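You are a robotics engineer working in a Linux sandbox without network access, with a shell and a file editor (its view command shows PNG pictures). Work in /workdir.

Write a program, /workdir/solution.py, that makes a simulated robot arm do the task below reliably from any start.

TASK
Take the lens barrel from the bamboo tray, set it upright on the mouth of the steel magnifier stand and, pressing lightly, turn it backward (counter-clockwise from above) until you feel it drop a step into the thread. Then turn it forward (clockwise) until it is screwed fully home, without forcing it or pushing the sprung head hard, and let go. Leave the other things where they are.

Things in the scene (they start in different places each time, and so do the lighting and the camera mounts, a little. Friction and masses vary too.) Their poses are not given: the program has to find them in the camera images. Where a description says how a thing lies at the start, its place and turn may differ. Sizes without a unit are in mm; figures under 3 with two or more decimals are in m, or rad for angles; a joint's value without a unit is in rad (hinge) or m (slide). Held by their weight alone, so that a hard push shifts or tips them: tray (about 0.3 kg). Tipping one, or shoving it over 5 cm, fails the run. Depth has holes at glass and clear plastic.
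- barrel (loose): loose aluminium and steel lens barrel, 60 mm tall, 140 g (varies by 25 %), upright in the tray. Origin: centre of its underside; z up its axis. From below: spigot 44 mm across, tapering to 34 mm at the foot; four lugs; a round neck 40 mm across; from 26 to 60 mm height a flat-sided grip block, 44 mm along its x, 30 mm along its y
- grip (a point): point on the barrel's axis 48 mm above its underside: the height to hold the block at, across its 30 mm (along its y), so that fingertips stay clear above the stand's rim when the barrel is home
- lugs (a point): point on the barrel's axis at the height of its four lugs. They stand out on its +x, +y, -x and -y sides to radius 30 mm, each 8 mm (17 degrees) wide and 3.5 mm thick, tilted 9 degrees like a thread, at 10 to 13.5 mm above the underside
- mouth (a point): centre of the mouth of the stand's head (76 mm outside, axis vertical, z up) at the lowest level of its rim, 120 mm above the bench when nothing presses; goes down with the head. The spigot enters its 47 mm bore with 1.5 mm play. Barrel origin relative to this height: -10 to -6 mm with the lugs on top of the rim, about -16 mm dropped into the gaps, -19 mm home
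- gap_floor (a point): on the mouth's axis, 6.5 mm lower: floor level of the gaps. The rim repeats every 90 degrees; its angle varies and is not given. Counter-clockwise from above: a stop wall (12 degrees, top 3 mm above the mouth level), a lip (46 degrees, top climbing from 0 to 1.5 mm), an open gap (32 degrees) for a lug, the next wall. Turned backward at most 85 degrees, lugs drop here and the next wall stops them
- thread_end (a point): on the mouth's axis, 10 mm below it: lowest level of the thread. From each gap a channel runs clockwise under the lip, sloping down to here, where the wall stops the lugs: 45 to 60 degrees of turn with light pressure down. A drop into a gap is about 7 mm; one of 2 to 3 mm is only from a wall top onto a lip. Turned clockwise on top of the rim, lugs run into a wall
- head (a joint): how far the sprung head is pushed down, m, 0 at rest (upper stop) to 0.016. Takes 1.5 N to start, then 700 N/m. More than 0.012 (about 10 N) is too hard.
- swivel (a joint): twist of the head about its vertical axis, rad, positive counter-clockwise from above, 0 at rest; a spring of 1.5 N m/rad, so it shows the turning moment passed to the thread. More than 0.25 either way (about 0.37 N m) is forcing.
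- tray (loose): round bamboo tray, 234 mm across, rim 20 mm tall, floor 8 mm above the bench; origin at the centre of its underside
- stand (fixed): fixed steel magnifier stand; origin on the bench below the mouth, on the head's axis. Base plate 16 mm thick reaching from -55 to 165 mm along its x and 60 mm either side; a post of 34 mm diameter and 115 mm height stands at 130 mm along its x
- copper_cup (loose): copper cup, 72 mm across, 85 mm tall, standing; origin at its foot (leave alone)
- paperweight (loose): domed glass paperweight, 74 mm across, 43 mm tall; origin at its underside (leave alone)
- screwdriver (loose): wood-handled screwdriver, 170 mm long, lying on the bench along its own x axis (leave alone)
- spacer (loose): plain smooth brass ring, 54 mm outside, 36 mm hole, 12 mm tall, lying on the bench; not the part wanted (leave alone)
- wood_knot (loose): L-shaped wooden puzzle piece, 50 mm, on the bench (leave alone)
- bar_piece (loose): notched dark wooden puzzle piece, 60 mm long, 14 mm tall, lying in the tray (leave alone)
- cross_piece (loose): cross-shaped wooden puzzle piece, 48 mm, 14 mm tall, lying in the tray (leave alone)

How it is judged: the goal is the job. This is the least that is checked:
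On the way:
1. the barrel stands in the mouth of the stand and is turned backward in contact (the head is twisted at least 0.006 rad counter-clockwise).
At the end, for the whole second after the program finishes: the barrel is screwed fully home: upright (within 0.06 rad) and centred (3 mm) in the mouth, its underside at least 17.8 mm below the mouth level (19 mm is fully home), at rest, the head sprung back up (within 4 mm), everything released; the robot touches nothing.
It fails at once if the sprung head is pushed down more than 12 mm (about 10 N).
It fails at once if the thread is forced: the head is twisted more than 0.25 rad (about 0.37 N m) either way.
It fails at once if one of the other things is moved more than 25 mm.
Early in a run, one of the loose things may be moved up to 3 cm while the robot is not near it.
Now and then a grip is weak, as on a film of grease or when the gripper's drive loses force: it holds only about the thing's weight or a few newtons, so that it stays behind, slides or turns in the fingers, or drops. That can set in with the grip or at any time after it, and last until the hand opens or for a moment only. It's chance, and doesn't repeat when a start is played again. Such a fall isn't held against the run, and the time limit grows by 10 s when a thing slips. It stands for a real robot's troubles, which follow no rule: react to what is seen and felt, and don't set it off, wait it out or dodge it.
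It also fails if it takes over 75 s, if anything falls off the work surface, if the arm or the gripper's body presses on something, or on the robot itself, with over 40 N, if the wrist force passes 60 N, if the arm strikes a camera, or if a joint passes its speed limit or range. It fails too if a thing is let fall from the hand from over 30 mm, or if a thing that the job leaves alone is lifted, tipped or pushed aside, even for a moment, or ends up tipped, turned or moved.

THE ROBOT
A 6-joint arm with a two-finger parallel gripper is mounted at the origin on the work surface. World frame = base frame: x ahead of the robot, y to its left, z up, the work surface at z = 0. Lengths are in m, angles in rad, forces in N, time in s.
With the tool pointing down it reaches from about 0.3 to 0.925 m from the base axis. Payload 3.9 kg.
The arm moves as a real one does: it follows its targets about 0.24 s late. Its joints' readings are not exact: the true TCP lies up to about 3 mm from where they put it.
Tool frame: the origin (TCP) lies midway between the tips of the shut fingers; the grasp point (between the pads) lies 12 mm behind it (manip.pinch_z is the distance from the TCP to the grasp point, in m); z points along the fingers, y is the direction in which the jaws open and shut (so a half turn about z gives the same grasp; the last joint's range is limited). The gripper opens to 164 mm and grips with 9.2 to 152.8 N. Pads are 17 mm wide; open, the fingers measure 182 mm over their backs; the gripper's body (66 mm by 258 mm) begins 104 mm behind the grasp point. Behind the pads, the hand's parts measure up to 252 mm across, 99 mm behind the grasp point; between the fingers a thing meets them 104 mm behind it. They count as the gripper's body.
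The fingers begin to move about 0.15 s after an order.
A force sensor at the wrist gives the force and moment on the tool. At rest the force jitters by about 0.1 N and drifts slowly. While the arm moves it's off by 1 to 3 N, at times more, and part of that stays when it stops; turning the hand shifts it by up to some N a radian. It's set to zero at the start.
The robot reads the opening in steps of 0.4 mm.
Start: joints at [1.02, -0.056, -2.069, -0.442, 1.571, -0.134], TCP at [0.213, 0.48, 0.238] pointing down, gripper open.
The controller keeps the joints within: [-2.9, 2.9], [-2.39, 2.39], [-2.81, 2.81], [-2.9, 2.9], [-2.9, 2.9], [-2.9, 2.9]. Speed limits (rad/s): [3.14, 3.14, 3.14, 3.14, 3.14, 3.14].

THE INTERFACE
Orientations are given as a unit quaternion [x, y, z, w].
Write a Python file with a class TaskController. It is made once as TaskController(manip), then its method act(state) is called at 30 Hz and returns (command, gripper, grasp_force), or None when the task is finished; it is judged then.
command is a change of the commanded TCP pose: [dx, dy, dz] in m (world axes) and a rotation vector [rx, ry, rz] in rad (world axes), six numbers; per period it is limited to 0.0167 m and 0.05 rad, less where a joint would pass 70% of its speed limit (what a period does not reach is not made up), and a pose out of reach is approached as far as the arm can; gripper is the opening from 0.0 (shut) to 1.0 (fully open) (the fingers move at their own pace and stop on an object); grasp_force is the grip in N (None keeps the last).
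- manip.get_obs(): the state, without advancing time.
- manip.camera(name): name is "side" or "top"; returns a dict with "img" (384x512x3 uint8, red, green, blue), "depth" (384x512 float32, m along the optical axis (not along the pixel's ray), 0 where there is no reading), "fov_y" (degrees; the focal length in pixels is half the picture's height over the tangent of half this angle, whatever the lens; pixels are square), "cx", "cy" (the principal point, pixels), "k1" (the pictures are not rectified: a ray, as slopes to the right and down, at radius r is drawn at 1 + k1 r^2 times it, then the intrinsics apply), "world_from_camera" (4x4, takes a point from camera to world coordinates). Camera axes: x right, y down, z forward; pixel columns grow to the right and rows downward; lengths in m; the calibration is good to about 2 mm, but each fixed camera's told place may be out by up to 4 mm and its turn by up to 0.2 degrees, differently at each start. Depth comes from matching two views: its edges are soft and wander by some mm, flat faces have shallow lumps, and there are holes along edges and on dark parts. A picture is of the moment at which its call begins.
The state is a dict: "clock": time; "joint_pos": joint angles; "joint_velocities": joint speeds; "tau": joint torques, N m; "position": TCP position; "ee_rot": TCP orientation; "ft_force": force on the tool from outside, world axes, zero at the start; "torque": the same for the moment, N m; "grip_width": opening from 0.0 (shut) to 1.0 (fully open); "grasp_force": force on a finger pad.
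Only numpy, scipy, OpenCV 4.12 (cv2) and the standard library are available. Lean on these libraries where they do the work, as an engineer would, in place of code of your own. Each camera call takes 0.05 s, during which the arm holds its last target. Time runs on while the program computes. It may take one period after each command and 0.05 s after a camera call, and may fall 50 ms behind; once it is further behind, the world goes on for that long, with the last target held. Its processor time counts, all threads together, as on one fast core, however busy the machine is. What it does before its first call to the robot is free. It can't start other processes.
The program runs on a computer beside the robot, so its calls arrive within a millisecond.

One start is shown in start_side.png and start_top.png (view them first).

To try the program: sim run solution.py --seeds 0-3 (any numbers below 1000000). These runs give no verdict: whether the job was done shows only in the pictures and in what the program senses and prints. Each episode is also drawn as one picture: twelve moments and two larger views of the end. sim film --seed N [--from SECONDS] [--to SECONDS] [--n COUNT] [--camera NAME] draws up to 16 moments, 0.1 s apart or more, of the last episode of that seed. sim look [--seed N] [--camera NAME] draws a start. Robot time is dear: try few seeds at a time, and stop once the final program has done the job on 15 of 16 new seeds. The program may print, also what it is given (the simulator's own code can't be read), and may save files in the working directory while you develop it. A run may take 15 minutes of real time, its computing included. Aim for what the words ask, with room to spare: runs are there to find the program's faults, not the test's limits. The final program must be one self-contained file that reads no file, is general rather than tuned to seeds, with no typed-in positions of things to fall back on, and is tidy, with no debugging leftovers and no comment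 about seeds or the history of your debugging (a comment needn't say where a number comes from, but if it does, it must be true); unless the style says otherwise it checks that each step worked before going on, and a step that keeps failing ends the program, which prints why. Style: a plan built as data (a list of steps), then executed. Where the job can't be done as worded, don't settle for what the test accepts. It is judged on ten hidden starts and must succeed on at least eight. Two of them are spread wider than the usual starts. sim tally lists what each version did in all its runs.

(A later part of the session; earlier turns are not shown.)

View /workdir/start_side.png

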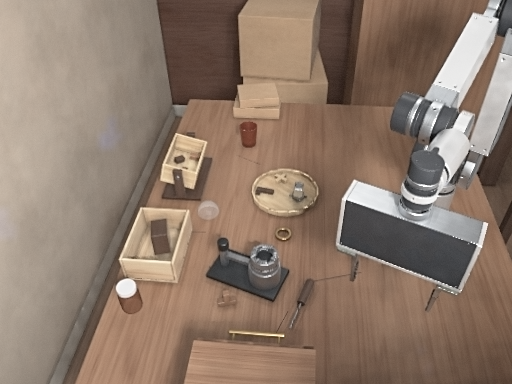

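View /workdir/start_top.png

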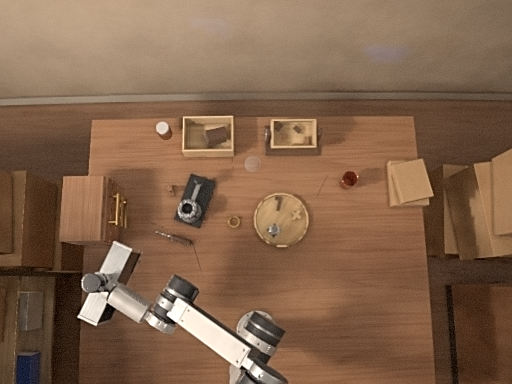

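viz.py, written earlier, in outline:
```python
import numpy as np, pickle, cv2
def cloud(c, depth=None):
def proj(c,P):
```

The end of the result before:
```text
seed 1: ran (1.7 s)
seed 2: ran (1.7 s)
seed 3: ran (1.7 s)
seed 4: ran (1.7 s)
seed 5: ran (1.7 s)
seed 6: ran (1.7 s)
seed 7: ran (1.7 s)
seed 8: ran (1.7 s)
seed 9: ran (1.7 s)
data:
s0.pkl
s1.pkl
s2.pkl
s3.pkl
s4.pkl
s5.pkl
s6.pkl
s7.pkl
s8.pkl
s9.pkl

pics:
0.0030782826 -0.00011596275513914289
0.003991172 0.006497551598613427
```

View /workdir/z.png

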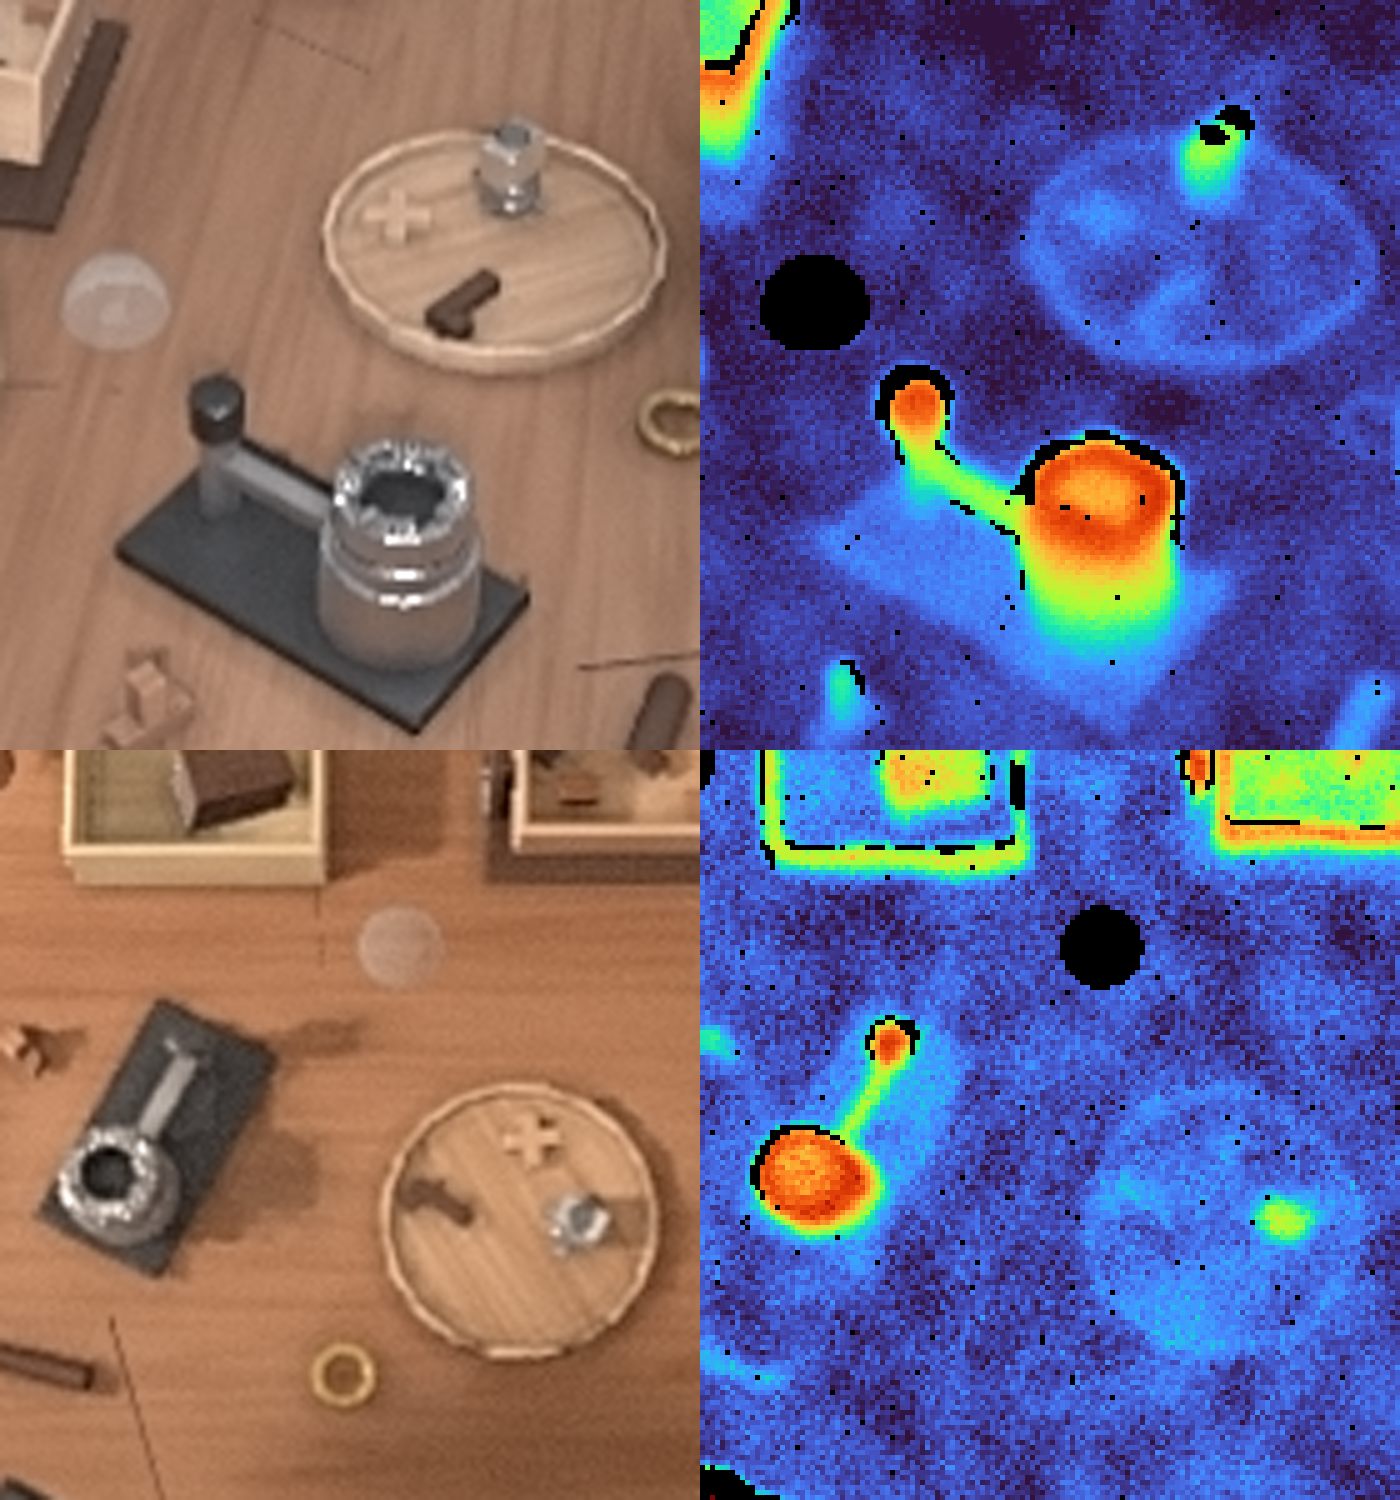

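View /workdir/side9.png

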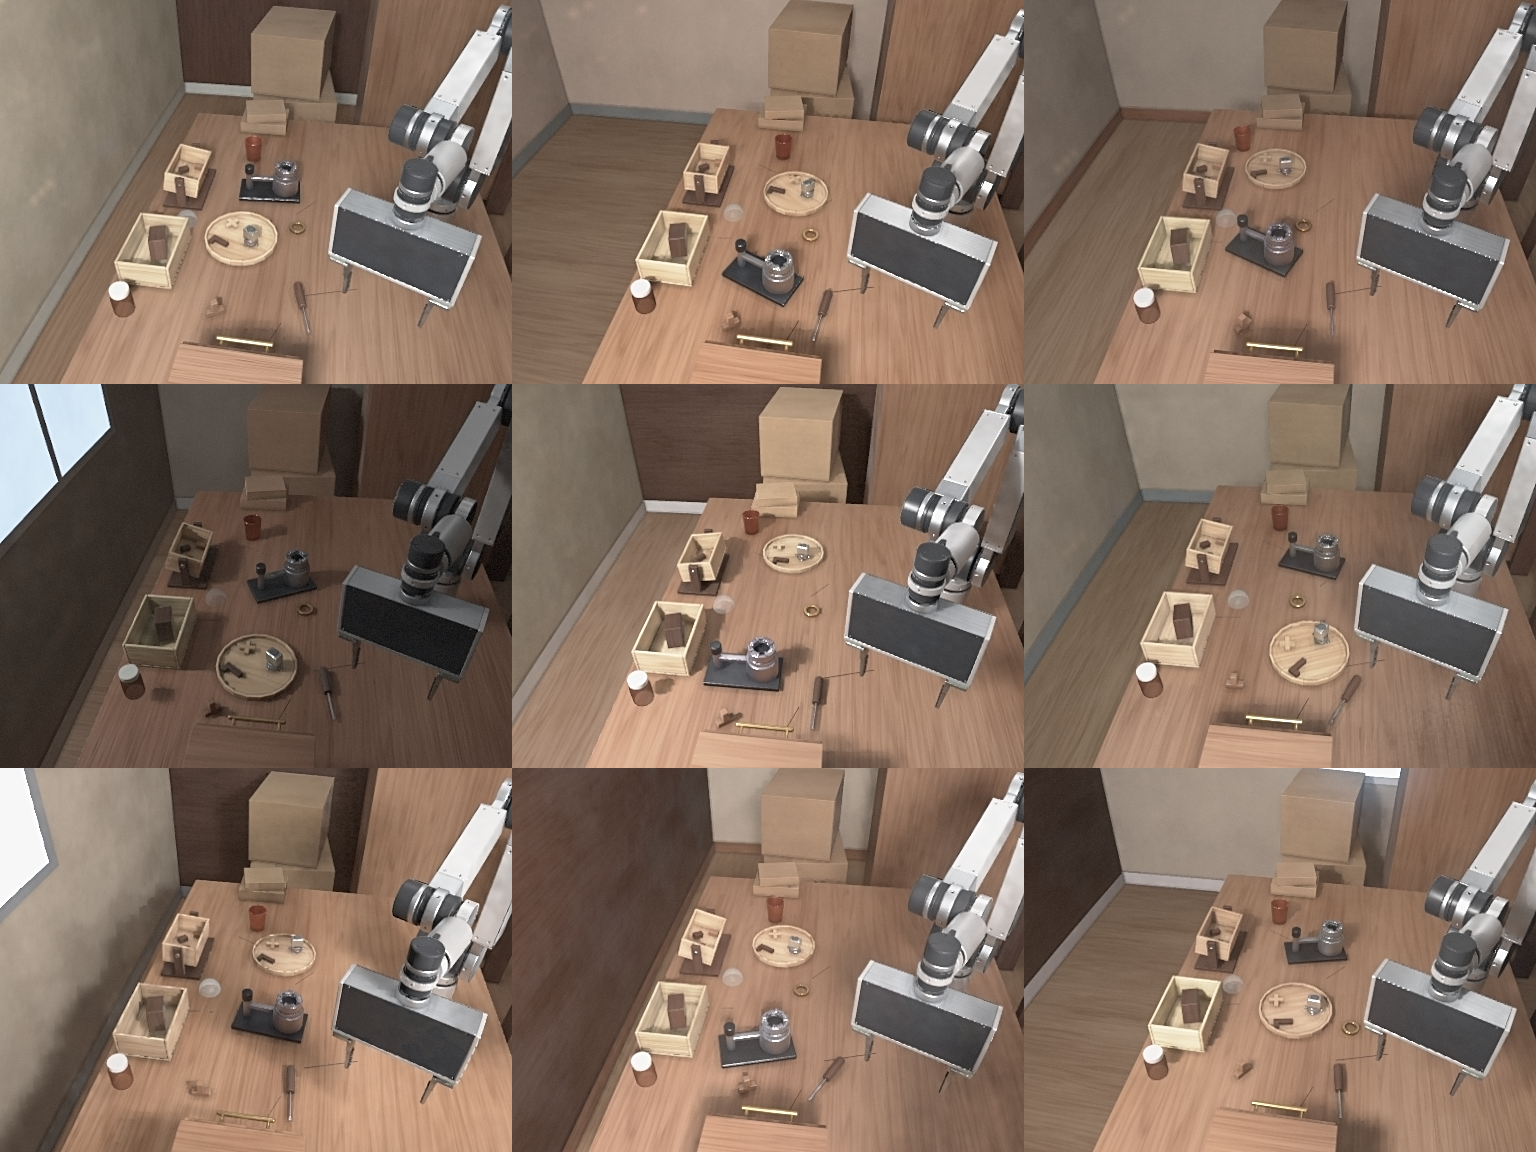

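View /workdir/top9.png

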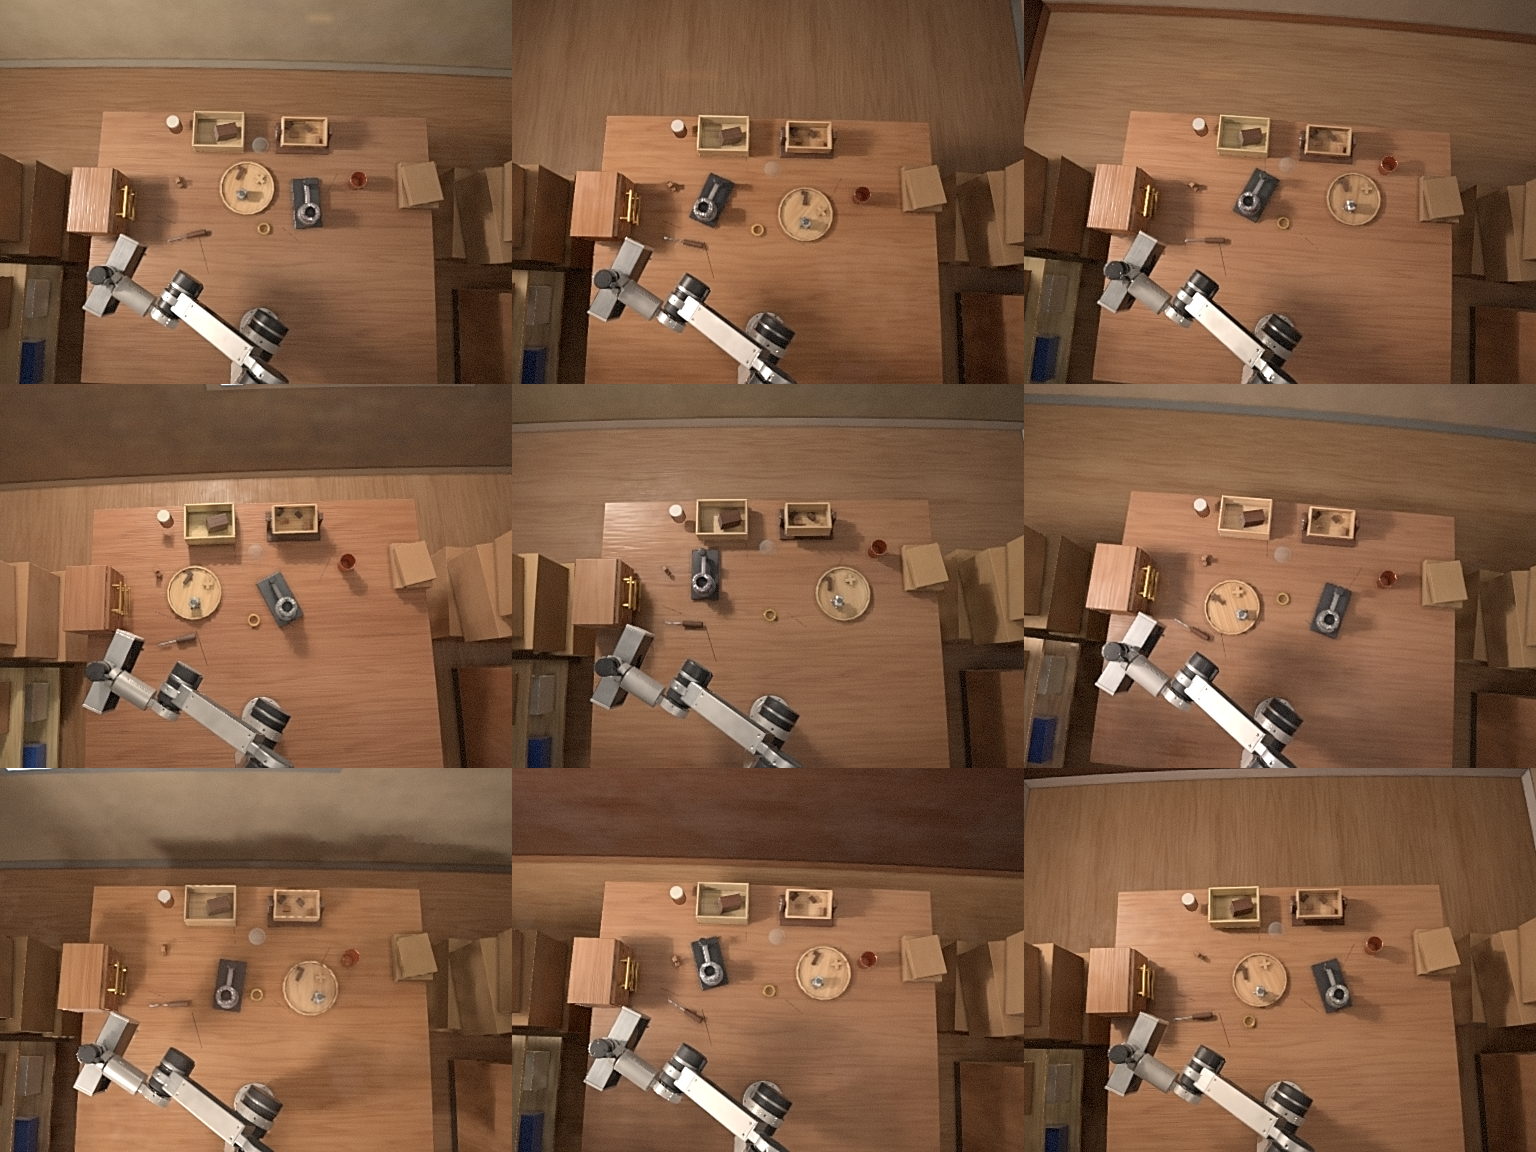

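```bash
cd /workdir; cat > v2.py <<'E'
from viz import *
from scipy import ndimage as ni
def avg(fr):
    D=np.stack([k['depth'] for k in fr]); n=(D>0).sum(0)
    c=dict(fr[0]); c['depth']=np.where(n>=2,D.sum(0)/np.maximum(n,1),0); c['img']=np.mean([k['img'] for k in fr],0).astype('f4'); return c
B=[(350,0)]
guess={0:(286,224),1:(242,195),2:(294,223),3:(327,205),4:(194,219),5:(325,217),6:(218,231),7:(318,229),8:(305,215),9:(236,222)}
def rough(i):
    c=avg(load(i)['top']); P=cloud(c); u,v=guess[i]; W=P[v-8:v+9,u-8:u+9]; m=(W[...,2]>.05)&(W[...,2]<.1); return W[m].mean(0)
if __name__=='__main__':
  tiles=[]
  for i in range(10):
    d=load(i); p=rough(i); print(i,p); t=[]
    for n,R in(('side',18),('top',12)):
        c=avg(d[n]); u,v=np.round(proj(c,[p[0],p[1],.045])).astype(int)
        im=c['img'][v-R:v+R,u-R:u+R,::-1]; im=np.clip(im*230/np.percentile(im,99),0,255).astype('u1')
        z=cloud(c)[v-R:v+R,u-R:u+R,2]; zz=cv2.applyColorMap(np.clip((z)/.08*255,0,255).astype('u1'),cv2.COLORMAP_TURBO); zz[c['depth'][v-R:v+R,u-R:u+R]==0]=0
        t+=[cv2.resize(im,(300,300),interpolation=cv2.INTER_CUBIC),cv2.resize(zz,(300,300),interpolation=cv2.INTER_NEAREST)]
    tiles.append(np.vstack(t))
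  cv2.imwrite('b1.png',np.hstack(tiles[:5]));cv2.imwrite('b2.png',np.hstack(tiles[5:]))
E
python3 v2.py
```

View /workdir/b1.png

View /workdir/b2.png

```text
0 [ 0.45398233 -0.1259121   0.06138148]
1 [0.55989888 0.08981374 0.06224691]
2 [ 0.46519714 -0.15586646  0.06527312]
3 [ 0.55517494 -0.28513346  0.05601548]
4 [0.48547863 0.28085773 0.06102153]
5 [ 0.46529404 -0.29148479  0.06238679]
6 [0.40556327 0.17292185 0.06321881]
7 [ 0.44041685 -0.27246122  0.05870522]
8 [ 0.50119191 -0.21833764  0.0564474 ]
9 [0.46449418 0.09149261 0.06572826]
```

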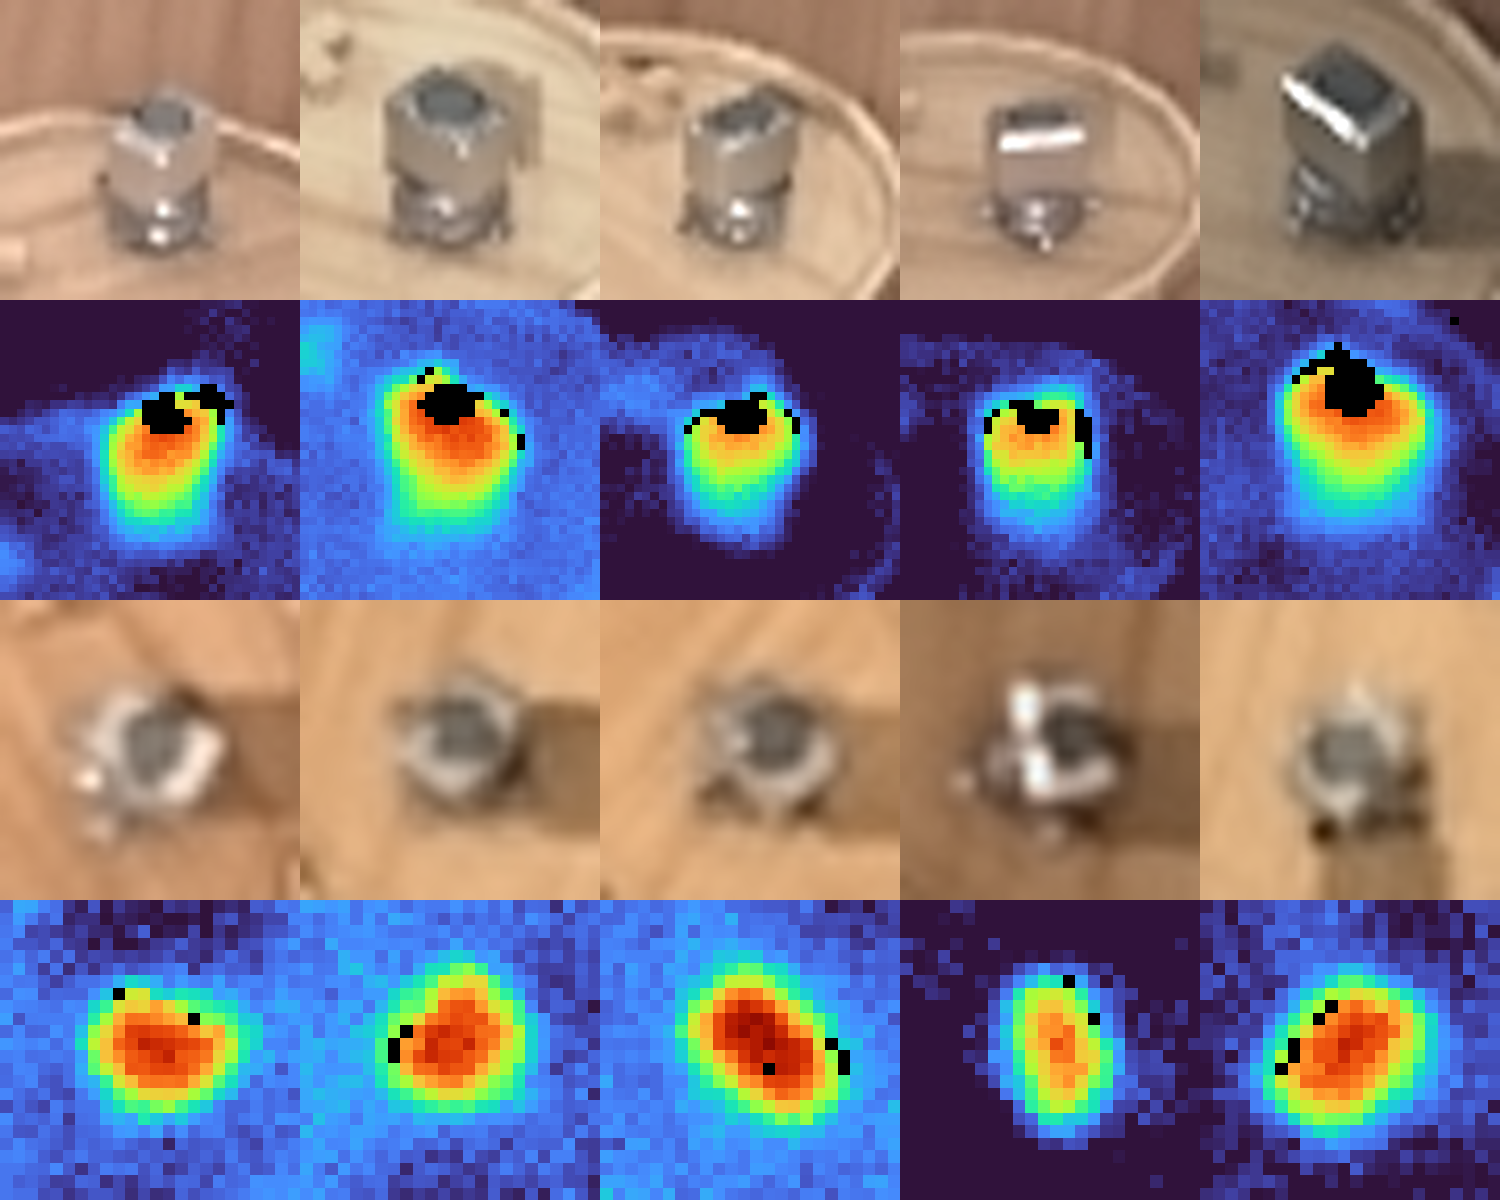

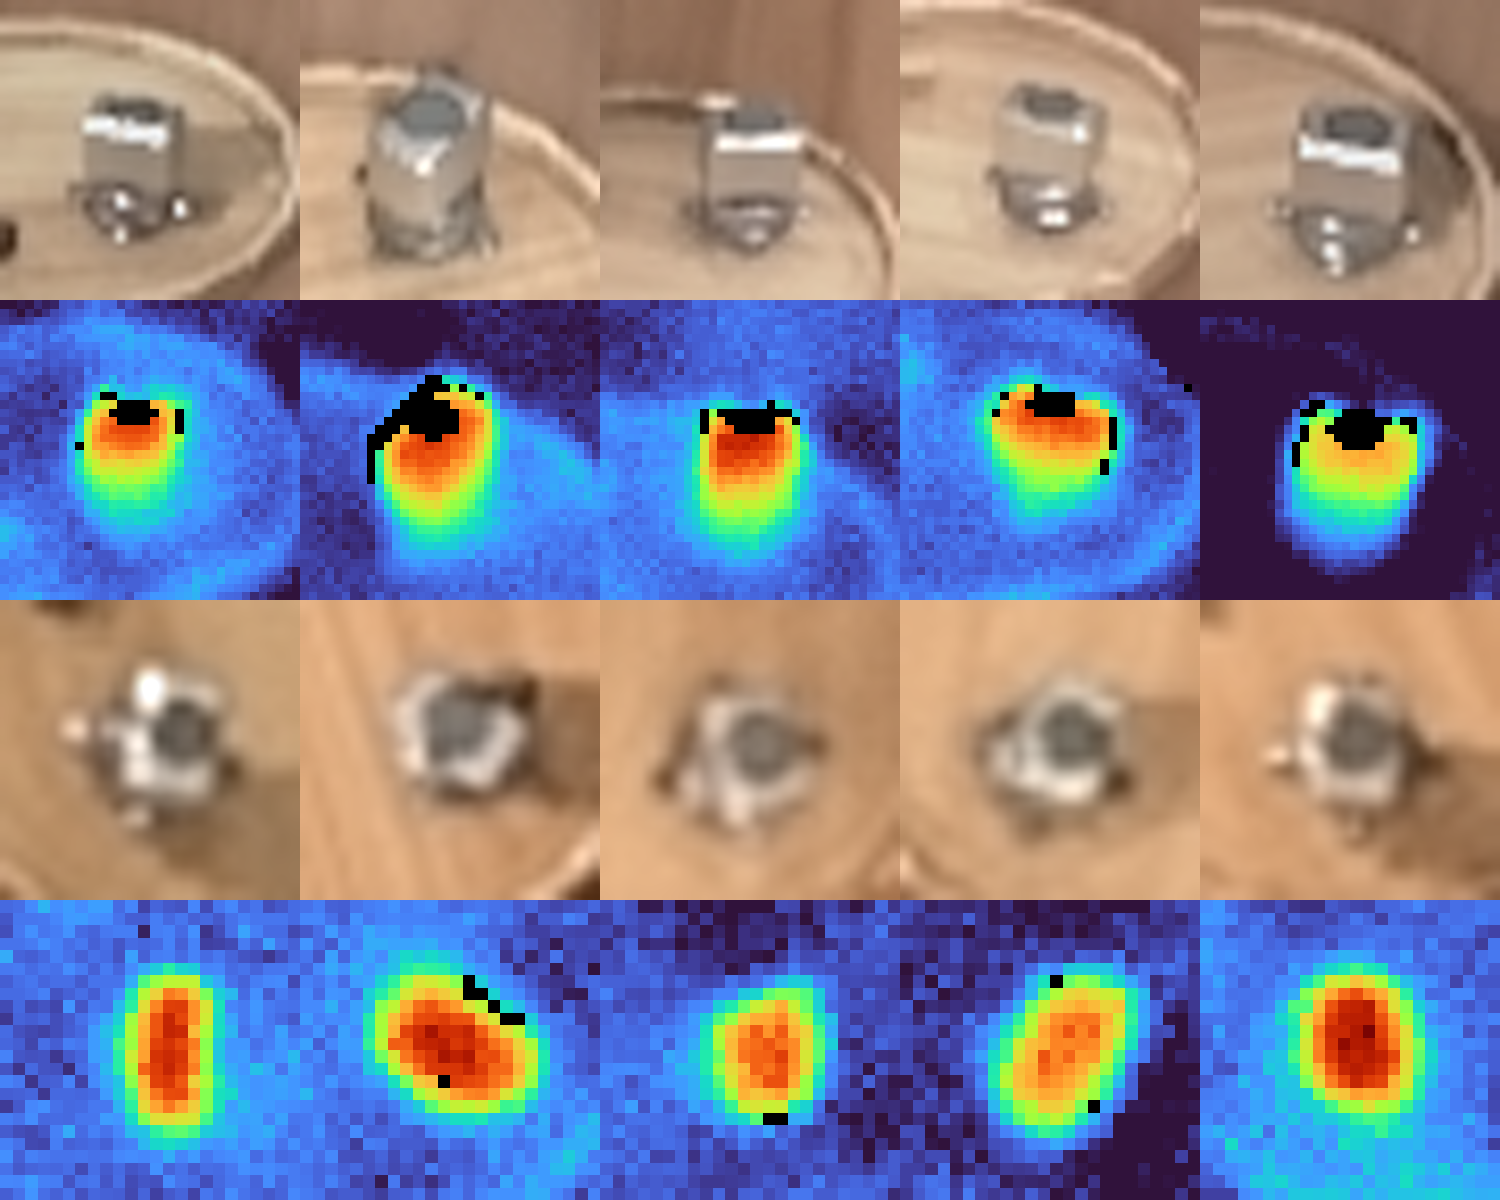

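```bash
cd /workdir; cat > per.py <<'E'
import numpy as np, cv2
from scipy import ndimage, optimize
from scipy.spatial.transform import Rotation
cv2.setNumThreads(1)
MOUTH_Z=.12; TRAY_FLOOR=.008; BARREL_H=.06
class View:
    def __init__(self, frames):
        first=frames[0]
        self.img=np.mean([f['img'] for f in frames],axis=0,dtype=np.float32)
        depths=np.stack([f['depth'] for f in frames]); n=(depths>0).sum(0)
        self.depth=np.where(2*n>=len(frames),depths.sum(0)/np.maximum(n,1),0)
        self.f=self.depth.shape[0]/2/np.tan(np.radians(first['fov_y'])/2)
        self.c=np.array([first['cx'],first['cy']]); self.k1=first['k1']
        T=np.asarray(first['world_from_camera']); self.R,self.origin=T[:3,:3],T[:3,3]
    def project(self,pts):
        p=(np.asarray(pts)-self.origin)@self.R; s=p[...,:2]/p[...,2:]
        return self.c+self.f*s*(1+self.k1*(s*s).sum(-1,keepdims=True))
    def cloud(self):
        v,u=np.nonzero(self.depth); drawn=(np.c_[u,v]-self.c)/self.f; s=drawn
        for _ in range(3): s=drawn/(1+self.k1*(s*s).sum(1,keepdims=True))
        p=np.c_[s,np.ones(len(s))]*self.depth[v,u][:,None]
        return p@self.R.T+self.origin, self.img[v,u]
CELL=.005; X0,Y0=.2,-.6; SHAPE=(150,240)
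class Map:
    def __init__(self,view):
        pts,col=view.cloud()
        ij=np.round((pts[:,:2]-[X0,Y0])/CELL).astype(int)
        ok=((ij>=0)&(ij<SHAPE)).all(1); ij,z,col=ij[ok],pts[ok,2],col[ok]
        o=np.argsort(z); H=np.full(SHAPE,np.nan); C=np.zeros(SHAPE+(3,))
        H[ij[o,0],ij[o,1]]=z[o]; C[ij[o,0],ij[o,1]]=col[o]
        dist,near=ndimage.distance_transform_edt(np.isnan(H),return_indices=True)
        H=np.where(dist<1.5,H[tuple(near)],0); C=C[tuple(near)]
        self.height=H.astype(np.float32)
        self.warm=((C[...,0]-C[...,2])/(C[...,0]+C[...,2]+1)).astype(np.float32)
def ring_mean(a,r0,r1):
    n=int(r1/CELL)+1; r=np.hypot(*np.mgrid[-n:n+1,-n:n+1])*CELL
    k=((r>=r0)&(r<=r1)).astype(np.float32)
    return cv2.filter2D(a.astype(np.float32),-1,k/k.sum())
def peak(s):
    ij=np.unravel_index(np.argmax(s),s.shape); return np.array([X0,Y0])+CELL*np.array(ij), s[ij]
def stand_score(m):
    h=m.height; grey=m.warm<.6*np.median(m.warm)
    return ring_mean(abs(h-MOUTH_Z)<.025,0,.034)*ring_mean(h<.05,.06,.09)*np.minimum(1,3*ring_mean(grey,0,.055))
def barrel_score(m):
    h=m.height; grey=m.warm<.6*np.median(m.warm)
    return ring_mean((h>.04)&(h<.09),0,.016)*ring_mean(h<.035,.04,.06)*np.minimum(1,1.5*ring_mean(grey,0,.016))
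def rot2(a): return np.array([[np.cos(a),-np.sin(a),0],[np.sin(a),np.cos(a),0],[0,0,1]])
def sample(img,uv): return ndimage.map_coordinates(img,[uv[...,1],uv[...,0]],order=1,mode='nearest')
def plate_edges(view,pose):
    """outline points (stand frame) and outward steps"""
    R=rot2(pose[2]); o=np.r_[pose[:2],0]; eye=(view.origin-o)@R
    cs=np.array([[-.055,-.06],[.165,-.06],[.165,.06],[-.055,.06]]); P=[];N=[]
    for a,b in zip(cs,np.roll(cs,-1,0)):
        L=np.linalg.norm(b-a); t=(b-a)/L; n=np.array([t[1],-t[0]])
        z=0 if (eye[:2]-a)@n>0 else .016
        for s in np.arange(.008,L-.007,.004):
            p=np.r_[a+t*s,z]
            ray=p+(eye-p)/(eye[2]-z)*np.linspace(0,.13,14)[:,None]
            if np.hypot(ray[:,0],ray[:,1]).min()<.052 or np.hypot(ray[:,0]-.13,ray[:,1]).min()<.026: continue
            P.append(p); N.append(np.r_[t,0])
    P=np.array(P); d=view.project((P+.002*np.array(N))@R.T+o)-view.project(P@R.T+o)
    d/=np.linalg.norm(d,axis=1,keepdims=True)
    return P,np.c_[-d[:,1],d[:,0]]
def fit_plate(view,pose):
    red=view.img[...,0]
    for blur in(2.,.7):
        img=cv2.GaussianBlur(red,(0,0),blur); P,N=plate_edges(view,pose)
        def cost(p):
            uv=view.project(P@rot2(p[2]).T+[p[0],p[1],0])
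            return -np.mean(sample(img,uv+blur*N)-sample(img,uv-blur*N))
        r=optimize.minimize(cost,pose,method='Nelder-Mead',options=dict(initial_simplex=pose+np.vstack([np.zeros(3),np.diag([.003,.003,.03])*blur]),xatol=1e-4,fatol=.01))
        pose=r.x
    return pose,-r.fun
def find_stand(views,m):
    xy,s=peak(stand_score(m))
    yaws=np.arange(0,2*np.pi,.03)
    g=np.mgrid[.06:.16:.01,-.05:.051:.01].reshape(2,-1).T
    pts=np.stack([np.c_[g,np.full(len(g),.016)]@rot2(a).T+np.r_[xy,0] for a in yaws])
    v=views['top']; uv=v.project(pts); r,b=sample(v.img[...,0],uv),sample(v.img[...,2],uv)
    yaw=yaws[np.argmin(ndimage.uniform_filter1d(((r-b)/(r+b+1)).mean(1),7,mode='wrap'))]
    top=fit_plate(v,np.r_[xy,yaw])
    return s,np.r_[xy,yaw],{'top':top,'side':fit_plate(views['side'],top[0])}

def circle(r,z,n=16):
    a=np.linspace(0,2*np.pi,n,endpoint=False); return np.c_[r*np.cos(a),r*np.sin(a),np.full(n,z)]
def box(x0,x1,y0,y1,z0,z1): return np.array([[x,y,z] for x in(x0,x1) for y in(y0,y1) for z in(z0,z1)])
LENS_R=.0125
def parts():
    """(label, outward normal or None, vertices) in painting order"""
    L=[(1,None,np.r_[circle(.017,0),circle(.022,.008),circle(.022,.014)]),(1,None,np.r_[circle(.02,.014),circle(.02,.026)])]
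    for k in range(4): L.append((2,None,box(.02,.03,-.004,.004,.01,.0135)@rot2(k*np.pi/2).T))
    L=L[2:]+L[:2]
    a,b,c=.022,.015,.003
    for s in(-1,1):
        L.append((3,np.array([s,0,0]),box(s*a,s*a,-b,b,.026,.06)))
        L.append((4,np.array([0,s,0]),box(-a,a,s*b,s*b,.026,.06)))
    for s in(-1,1):
        L.append((5,np.array([s,0,0]),box(s*a,s*a,-b,b,.06-c,.06)))
        L.append((6,np.array([0,s,0]),box(-a,a,s*b,s*b,.06-c,.06)))
    L.append((7,np.array([0,0,1]),box(-a,a,-b,b,.06,.06)))
    L.append((8,np.array([0,0,1]),circle(LENS_R,.0605)))
    return L
PARTS=parts(); VERTS=np.vstack([p[2] for p in PARTS]); CUTS=np.cumsum([len(p[2]) for p in PARTS])[:-1]
SS=4
class Patch:
    def __init__(self,view,base):
        self.view=view; self.z=base[2]
        hull=view.project(np.r_[circle(.04,0),circle(.036,.064)]+base)
        self.lo=np.floor(hull.min(0)).astype(int); self.w,self.h=np.ceil(hull.max(0)).astype(int)-self.lo+1
        m=np.zeros((self.h,self.w),np.uint8); cv2.fillConvexPoly(m,cv2.convexHull(np.round(hull-self.lo).astype(np.int32)),1)
        self.mask=m>0
        self.img=view.img[self.lo[1]:self.lo[1]+self.h,self.lo[0]:self.lo[0]+self.w]
        px=self.img[self.mask]; px=np.minimum(px,1.15*np.median(px,axis=0).max()); px=px/np.median(px)
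        self.y=np.c_[px.mean(1),2*(px[:,0]-px[:,2])]
        v,u=np.nonzero(self.mask); u=u/self.w-.5; v=v/self.h-.5
        self.bg=np.c_[np.ones(len(u)),u,v]
    def labels(self,pose):
        R=rot2(pose[2]); o=np.array([pose[0],pose[1],self.z]); eye=(self.view.origin-o)@R
        uv=np.round(((self.view.project(VERTS@R.T+o)-self.lo+.5)*SS-.5)*16).astype(np.int32)
        lab=np.zeros((self.h*SS,self.w*SS),np.uint8)
        for (k,n,_),p in zip(PARTS,np.split(uv,CUTS)):
            if n is None or n@eye>0: cv2.fillConvexPoly(lab,cv2.convexHull(p),k,shift=4)
        return lab
    def cost(self,pose):
        lab=self.labels(pose)
        cell=(np.arange(self.h*SS)//SS)[:,None]*self.w+np.arange(self.w*SS)//SS
        cover=np.bincount((cell*9+lab).ravel(),minlength=self.h*self.w*9).reshape(self.h,self.w,9).astype(np.float32)/SS**2
        cover=cv2.GaussianBlur(cover,(3,3),.5)[self.mask]
        A=np.c_[cover[:,1:],cover[:,:1]*self.bg]
        k=np.linalg.solve(A.T@A+1e-3*np.eye(A.shape[1]),A.T@self.y)
        e=((self.y-A@k)**2).sum(1)
        return len(e)*np.log(np.mean(np.sqrt(e+.05**2)-.04))
def lens_centre(view,guess,reach=.015):
    """grey dark disc"""
    img=view.img; f=cv2.GaussianBlur(2*img[...,0]-img[...,2]*1.0,(0,0),.6)
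    g=np.mgrid[-reach:reach:.001,-reach:reach:.001].reshape(2,-1).T
    c=np.c_[g,np.zeros(len(g))]+guess
    s=sample(f,view.project(c[:,None]+np.r_[circle(.004,0,4),circle(.009,0,8)])).mean(1)
    rim=sample(f,view.project(c[:,None]+circle(.016,0,12)))
    return c[np.argmin(s-.5*np.median(rim,axis=1))]
def nm(cost,x,step,**kw):
    return optimize.minimize(cost,x,method='Nelder-Mead',options=dict(initial_simplex=x+np.vstack([np.zeros(len(x)),np.diag(step)]),**kw))
def fit_barrel(views,xy,z):
    out={};curves={}; yaws=np.radians(np.arange(-90,90,10))
    for n,v in views.items():
        c=lens_centre(v,np.r_[xy,z+BARREL_H]); p=Patch(v,np.r_[c[:2],z])
        curves[n]=np.array([p.cost([c[0],c[1],a]) for a in yaws]); out[n]=(c,p)
    tot=sum(curves.values()); yaw=yaws[np.argmin(tot)]; res={}
    for n,(c,p) in out.items():
        r=nm(p.cost,np.r_[c[:2],yaw],[.0015,.0015,.12],maxfev=60); res[n]=(r.x,p,c,curves[n])
    return res
E
cat > t1.py <<'E'
from per import *
from viz import load
import time
np.set_printoptions(precision=1,suppress=True,linewidth=200)
T=[];S=[]
for i in range(10):
    d=load(i); t=time.process_time(); V={n:View(d[n]) for n in('top','side')}; m=Map(V['top']); t1=time.process_time()
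    s,c,f=find_stand(V,m); t2=time.process_time()
    bs=barrel_score(m); xy,b=peak(bs); ij=np.round((xy-[X0,Y0])/CELL).astype(int); bs[ij[0]-10:ij[0]+10,ij[1]-10:ij[1]+10]=0
    ss=stand_score(m); ij=np.round((c[:2]-[X0,Y0])/CELL).astype(int); ss[ij[0]-10:ij[0]+10,ij[1]-10:ij[1]+10]=0
    r=fit_barrel(V,xy,.008); t3=time.process_time(); k=np.array([1e3,1e3,57.3])
    print(i,'t %.2f %.2f %.2f'%(t1-t,t2-t1,t3-t2),'stand %.2f/%.2f'%(s,ss.max()),c*k,f['top'][0]*k,(f['side'][0]-f['top'][0])*k,'%.0f %.0f'%(f['top'][1],f['side'][1]),'| barrel %.2f/%.2f'%(b,bs.max()),r['top'][0]*k,(r['side'][0]-r['top'][0])*k, (r['side'][0][:2]-r['side'][2][:2])*1e3,(r['top'][0][:2]-r['top'][2][:2])*1e3)
    col=[]
    for n in('side','top'):
        x,p,c0,cv=r[n]; print('     ',n,np.round(cv-cv.min()).astype(int))
        im=cv2.resize(np.clip(p.img[...,::-1]*230/np.percentile(p.img,99),0,255).astype('u1'),None,fx=12,fy=12,interpolation=cv2.INTER_CUBIC); lab=cv2.resize(p.labels(x),None,fx=3,fy=3,interpolation=cv2.INTER_NEAREST)
        e=(lab!=np.roll(lab,1,0))|(lab!=np.roll(lab,1,1)); im[e]=(0,255,0); col.append(cv2.resize(im,(300,350 if n=='side' else 300)))
    T.append(np.vstack(col)); col=[]
    for n in('side','top'):
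        v=V[n]; x=f[n][0]; R=rot2(x[2]); o=np.r_[x[:2],0]; P,N=plate_edges(v,x); lo=np.round(v.project(np.array([.05,0,.04])@R.T+o)).astype(int)-50
        im=cv2.resize(v.img[lo[1]:lo[1]+100,lo[0]:lo[0]+100,::-1].astype('u1'),None,fx=3,fy=3,interpolation=cv2.INTER_CUBIC)
        for q in v.project(np.r_[P,circle(.0235,.12),circle(.038,.12)]@R.T+o): cv2.circle(im,tuple(np.round((q-lo+.5)*3-.5).astype(int).tolist()),0,(0,255,0))
        col.append(im)
    S.append(np.vstack(col))
for n,a in(('b1',T),('s1',S)): cv2.imwrite(n+'.png',np.vstack([np.hstack(a[:5]),np.hstack(a[5:])]))
E
OMP_NUM_THREADS=1 python3 t1.py
```

View /workdir/b1.png

View /workdir/s1.png

```text
0 t 0.04 0.04 0.05 stand 0.96/0.32 [480.  260.  333.5] [486.4 260.2 332.3] [-6.4 -0.5  0.3] 36 43 | barrel 1.00/0.85 [ 454.4 -122.3   68.7] [-5.4  4.8 -5.7] [ 0.  -0.5] [-2.6  0.7]
      side [58 66 62 55 49 40 29 41 49 53 53 48 37 26 13  0  6 20]
      top [19 32 39 40 40 29 37 39 48 53 56 52 40 25  1  0  0  5]
1 t 0.05 0.05 0.05 stand 0.96/0.19 [ 480.  -200.     6.9] [ 481.7 -205.9    4.9] [-0.9  6.5 -0.2] 29 49 | barrel 1.00/1.00 [563.   86.  -35.1] [-2.2  3.4 -0.1] [-3.1  4.4] [ 0. -1.]
      side [ 95 106  77  49  33  13   0  18  29  27  38  38  46  44  25  11  39  64]
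      top [60 64 51 40 22  7  0 25 52 69 88 89 72 56 49 53 48 61]
2 t 0.04 0.04 0.05 stand 0.96/0.34 [515.  265.  336.9] [514.2 266.5 336.8] [1.1 3.4 0. ] 34 45 | barrel 1.00/0.78 [ 467.9 -160.4   40.2] [ 1.4 10.5 14.8] [-3.7  0.1] [-1.1  1.6]
      side [79 96 85 68 56 55 63 67 69 64 45 29 17  1  0 10 25 46]
      top [69 80 85 78 62 66 83 87 91 82 70 56 27  0 20 38 50 53]
3 t 0.04 0.04 0.05 stand 0.45/0.26 [535.  145.  336.9] [531.6 146.3 336. ] [4.4 5.3 0.4] 32 33 | barrel 1.00/0.84 [881.  405.6 -36.5] [-10.4  -0.1  35. ] [-6.4  1.5] [7.  3.6]
      side [ 58  34  34  38  23  15   0   5  15  35  55  79  99 100 110 123 115  93]
      top [ 4  0  4 15 17 16 22 15 20 28 44 56 72 66 52 39 21 15]
4 t 0.04 0.04 0.05 stand 0.71/0.18 [ 445.  -105.    24.1] [ 439.6 -110.    25.7] [ 7.8 -9.   0.2] 27 21 | barrel 1.00/1.00 [483.1 281.4 -38.6] [ 1.9 -7.5 -2.7] [-2.  1.] [0.1 0.4]
      side [153 162 135  88  34   0  35  78 111 124 125 121 124 132 128 117 114 134]
      top [82 66 54 37 22  0 17 37 46 46 61 71 79 76 71 83 84 82]
5 t 0.04 0.04 0.05 stand 0.86/0.22 [550.  275.    1.7] [538.7 276.9  -0.1] [10.2 -1.8  0.9] 21 42 | barrel 0.95/0.86 [884.9 407.6  94.3] [ -5.6 -12.3 -37.9] [ -2.7 -23.7] [5.9 7.6]
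      side [83 92 81 59 31 10 22 33 44 51 58 59 50 25  3  0  5 52]
      top [ 2 14 21 34 14 14 16 17 14 14 24 39 54 37 27 15  5  0]
6 t 0.04 0.04 0.05 stand 0.93/0.27 [ 415. -195.  349.] [ 414.8 -188.5  344.4] [2.3 1.  0.1] 29 29 | barrel 1.00/0.71 [413.  171.2  61.5] [2.5 3.9 3.4] [-3.5  0.1] [-1.   0.2]
      side [ 80  98 105 115 128 116 102 105 115 128 102  89  82  68  40   3   0  33]
      top [19 16 16 34 45 48 53 55 55 58 58 52 39 24 13  0  3 12]
7 t 0.04 0.04 0.05 stand 0.86/0.17 [440.  115.  352.4] [438.2 116.2 353.1] [ 2.2  1.9 -0.5] 26 32 | barrel 1.00/1.00 [ 441.3 -269.3   13.7] [2.8 3.2 8.6] [ 0.  -1.1] [-0.7  1.7]
      side [124  97  82  77  73  75  82  81  75  51  24   0  27  62  82  98 109 118]
      top [49 53 51 66 59 56 50 43 40 32  6  0 20 31 34 40 44 46]
8 t 0.04 0.04 0.05 stand 0.66/0.16 [525.  235.   15.5] [526.7 230.4  16.8] [-2.6 -2.7 -0.2] 35 39 | barrel 1.00/0.97 [886.  407.5 -40. ] [-35.6  24.6  25.9] [-25.6  13.1] [6.  5.5]
      side [83 96 91 69 40 21 19 20 19 24 37 35 43 29  7  0 13 51]
      top [ 9 13 14 27  0  9 12 19 30 47 65 80 93 80 62 48 30 20]
9 t 0.05 0.04 0.05 stand 0.94/0.26 [ 440.  -230.    15.5] [ 435.6 -231.7   15.4] [-1.  10.1  0.9] 31 34 | barrel 1.00/0.83 [465.1  91.1  -2.6] [-3.4 10.8 -5.6] [-2.3  1.9] [0.1 1.1]
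      side [122 111 103 109 107  95  72  32   0   3  14  57  72  84  92  94  98 103]
      top [16 28 43 42 38 29 26 20 10  0 11 18 17 14  1  8 15 19]
```

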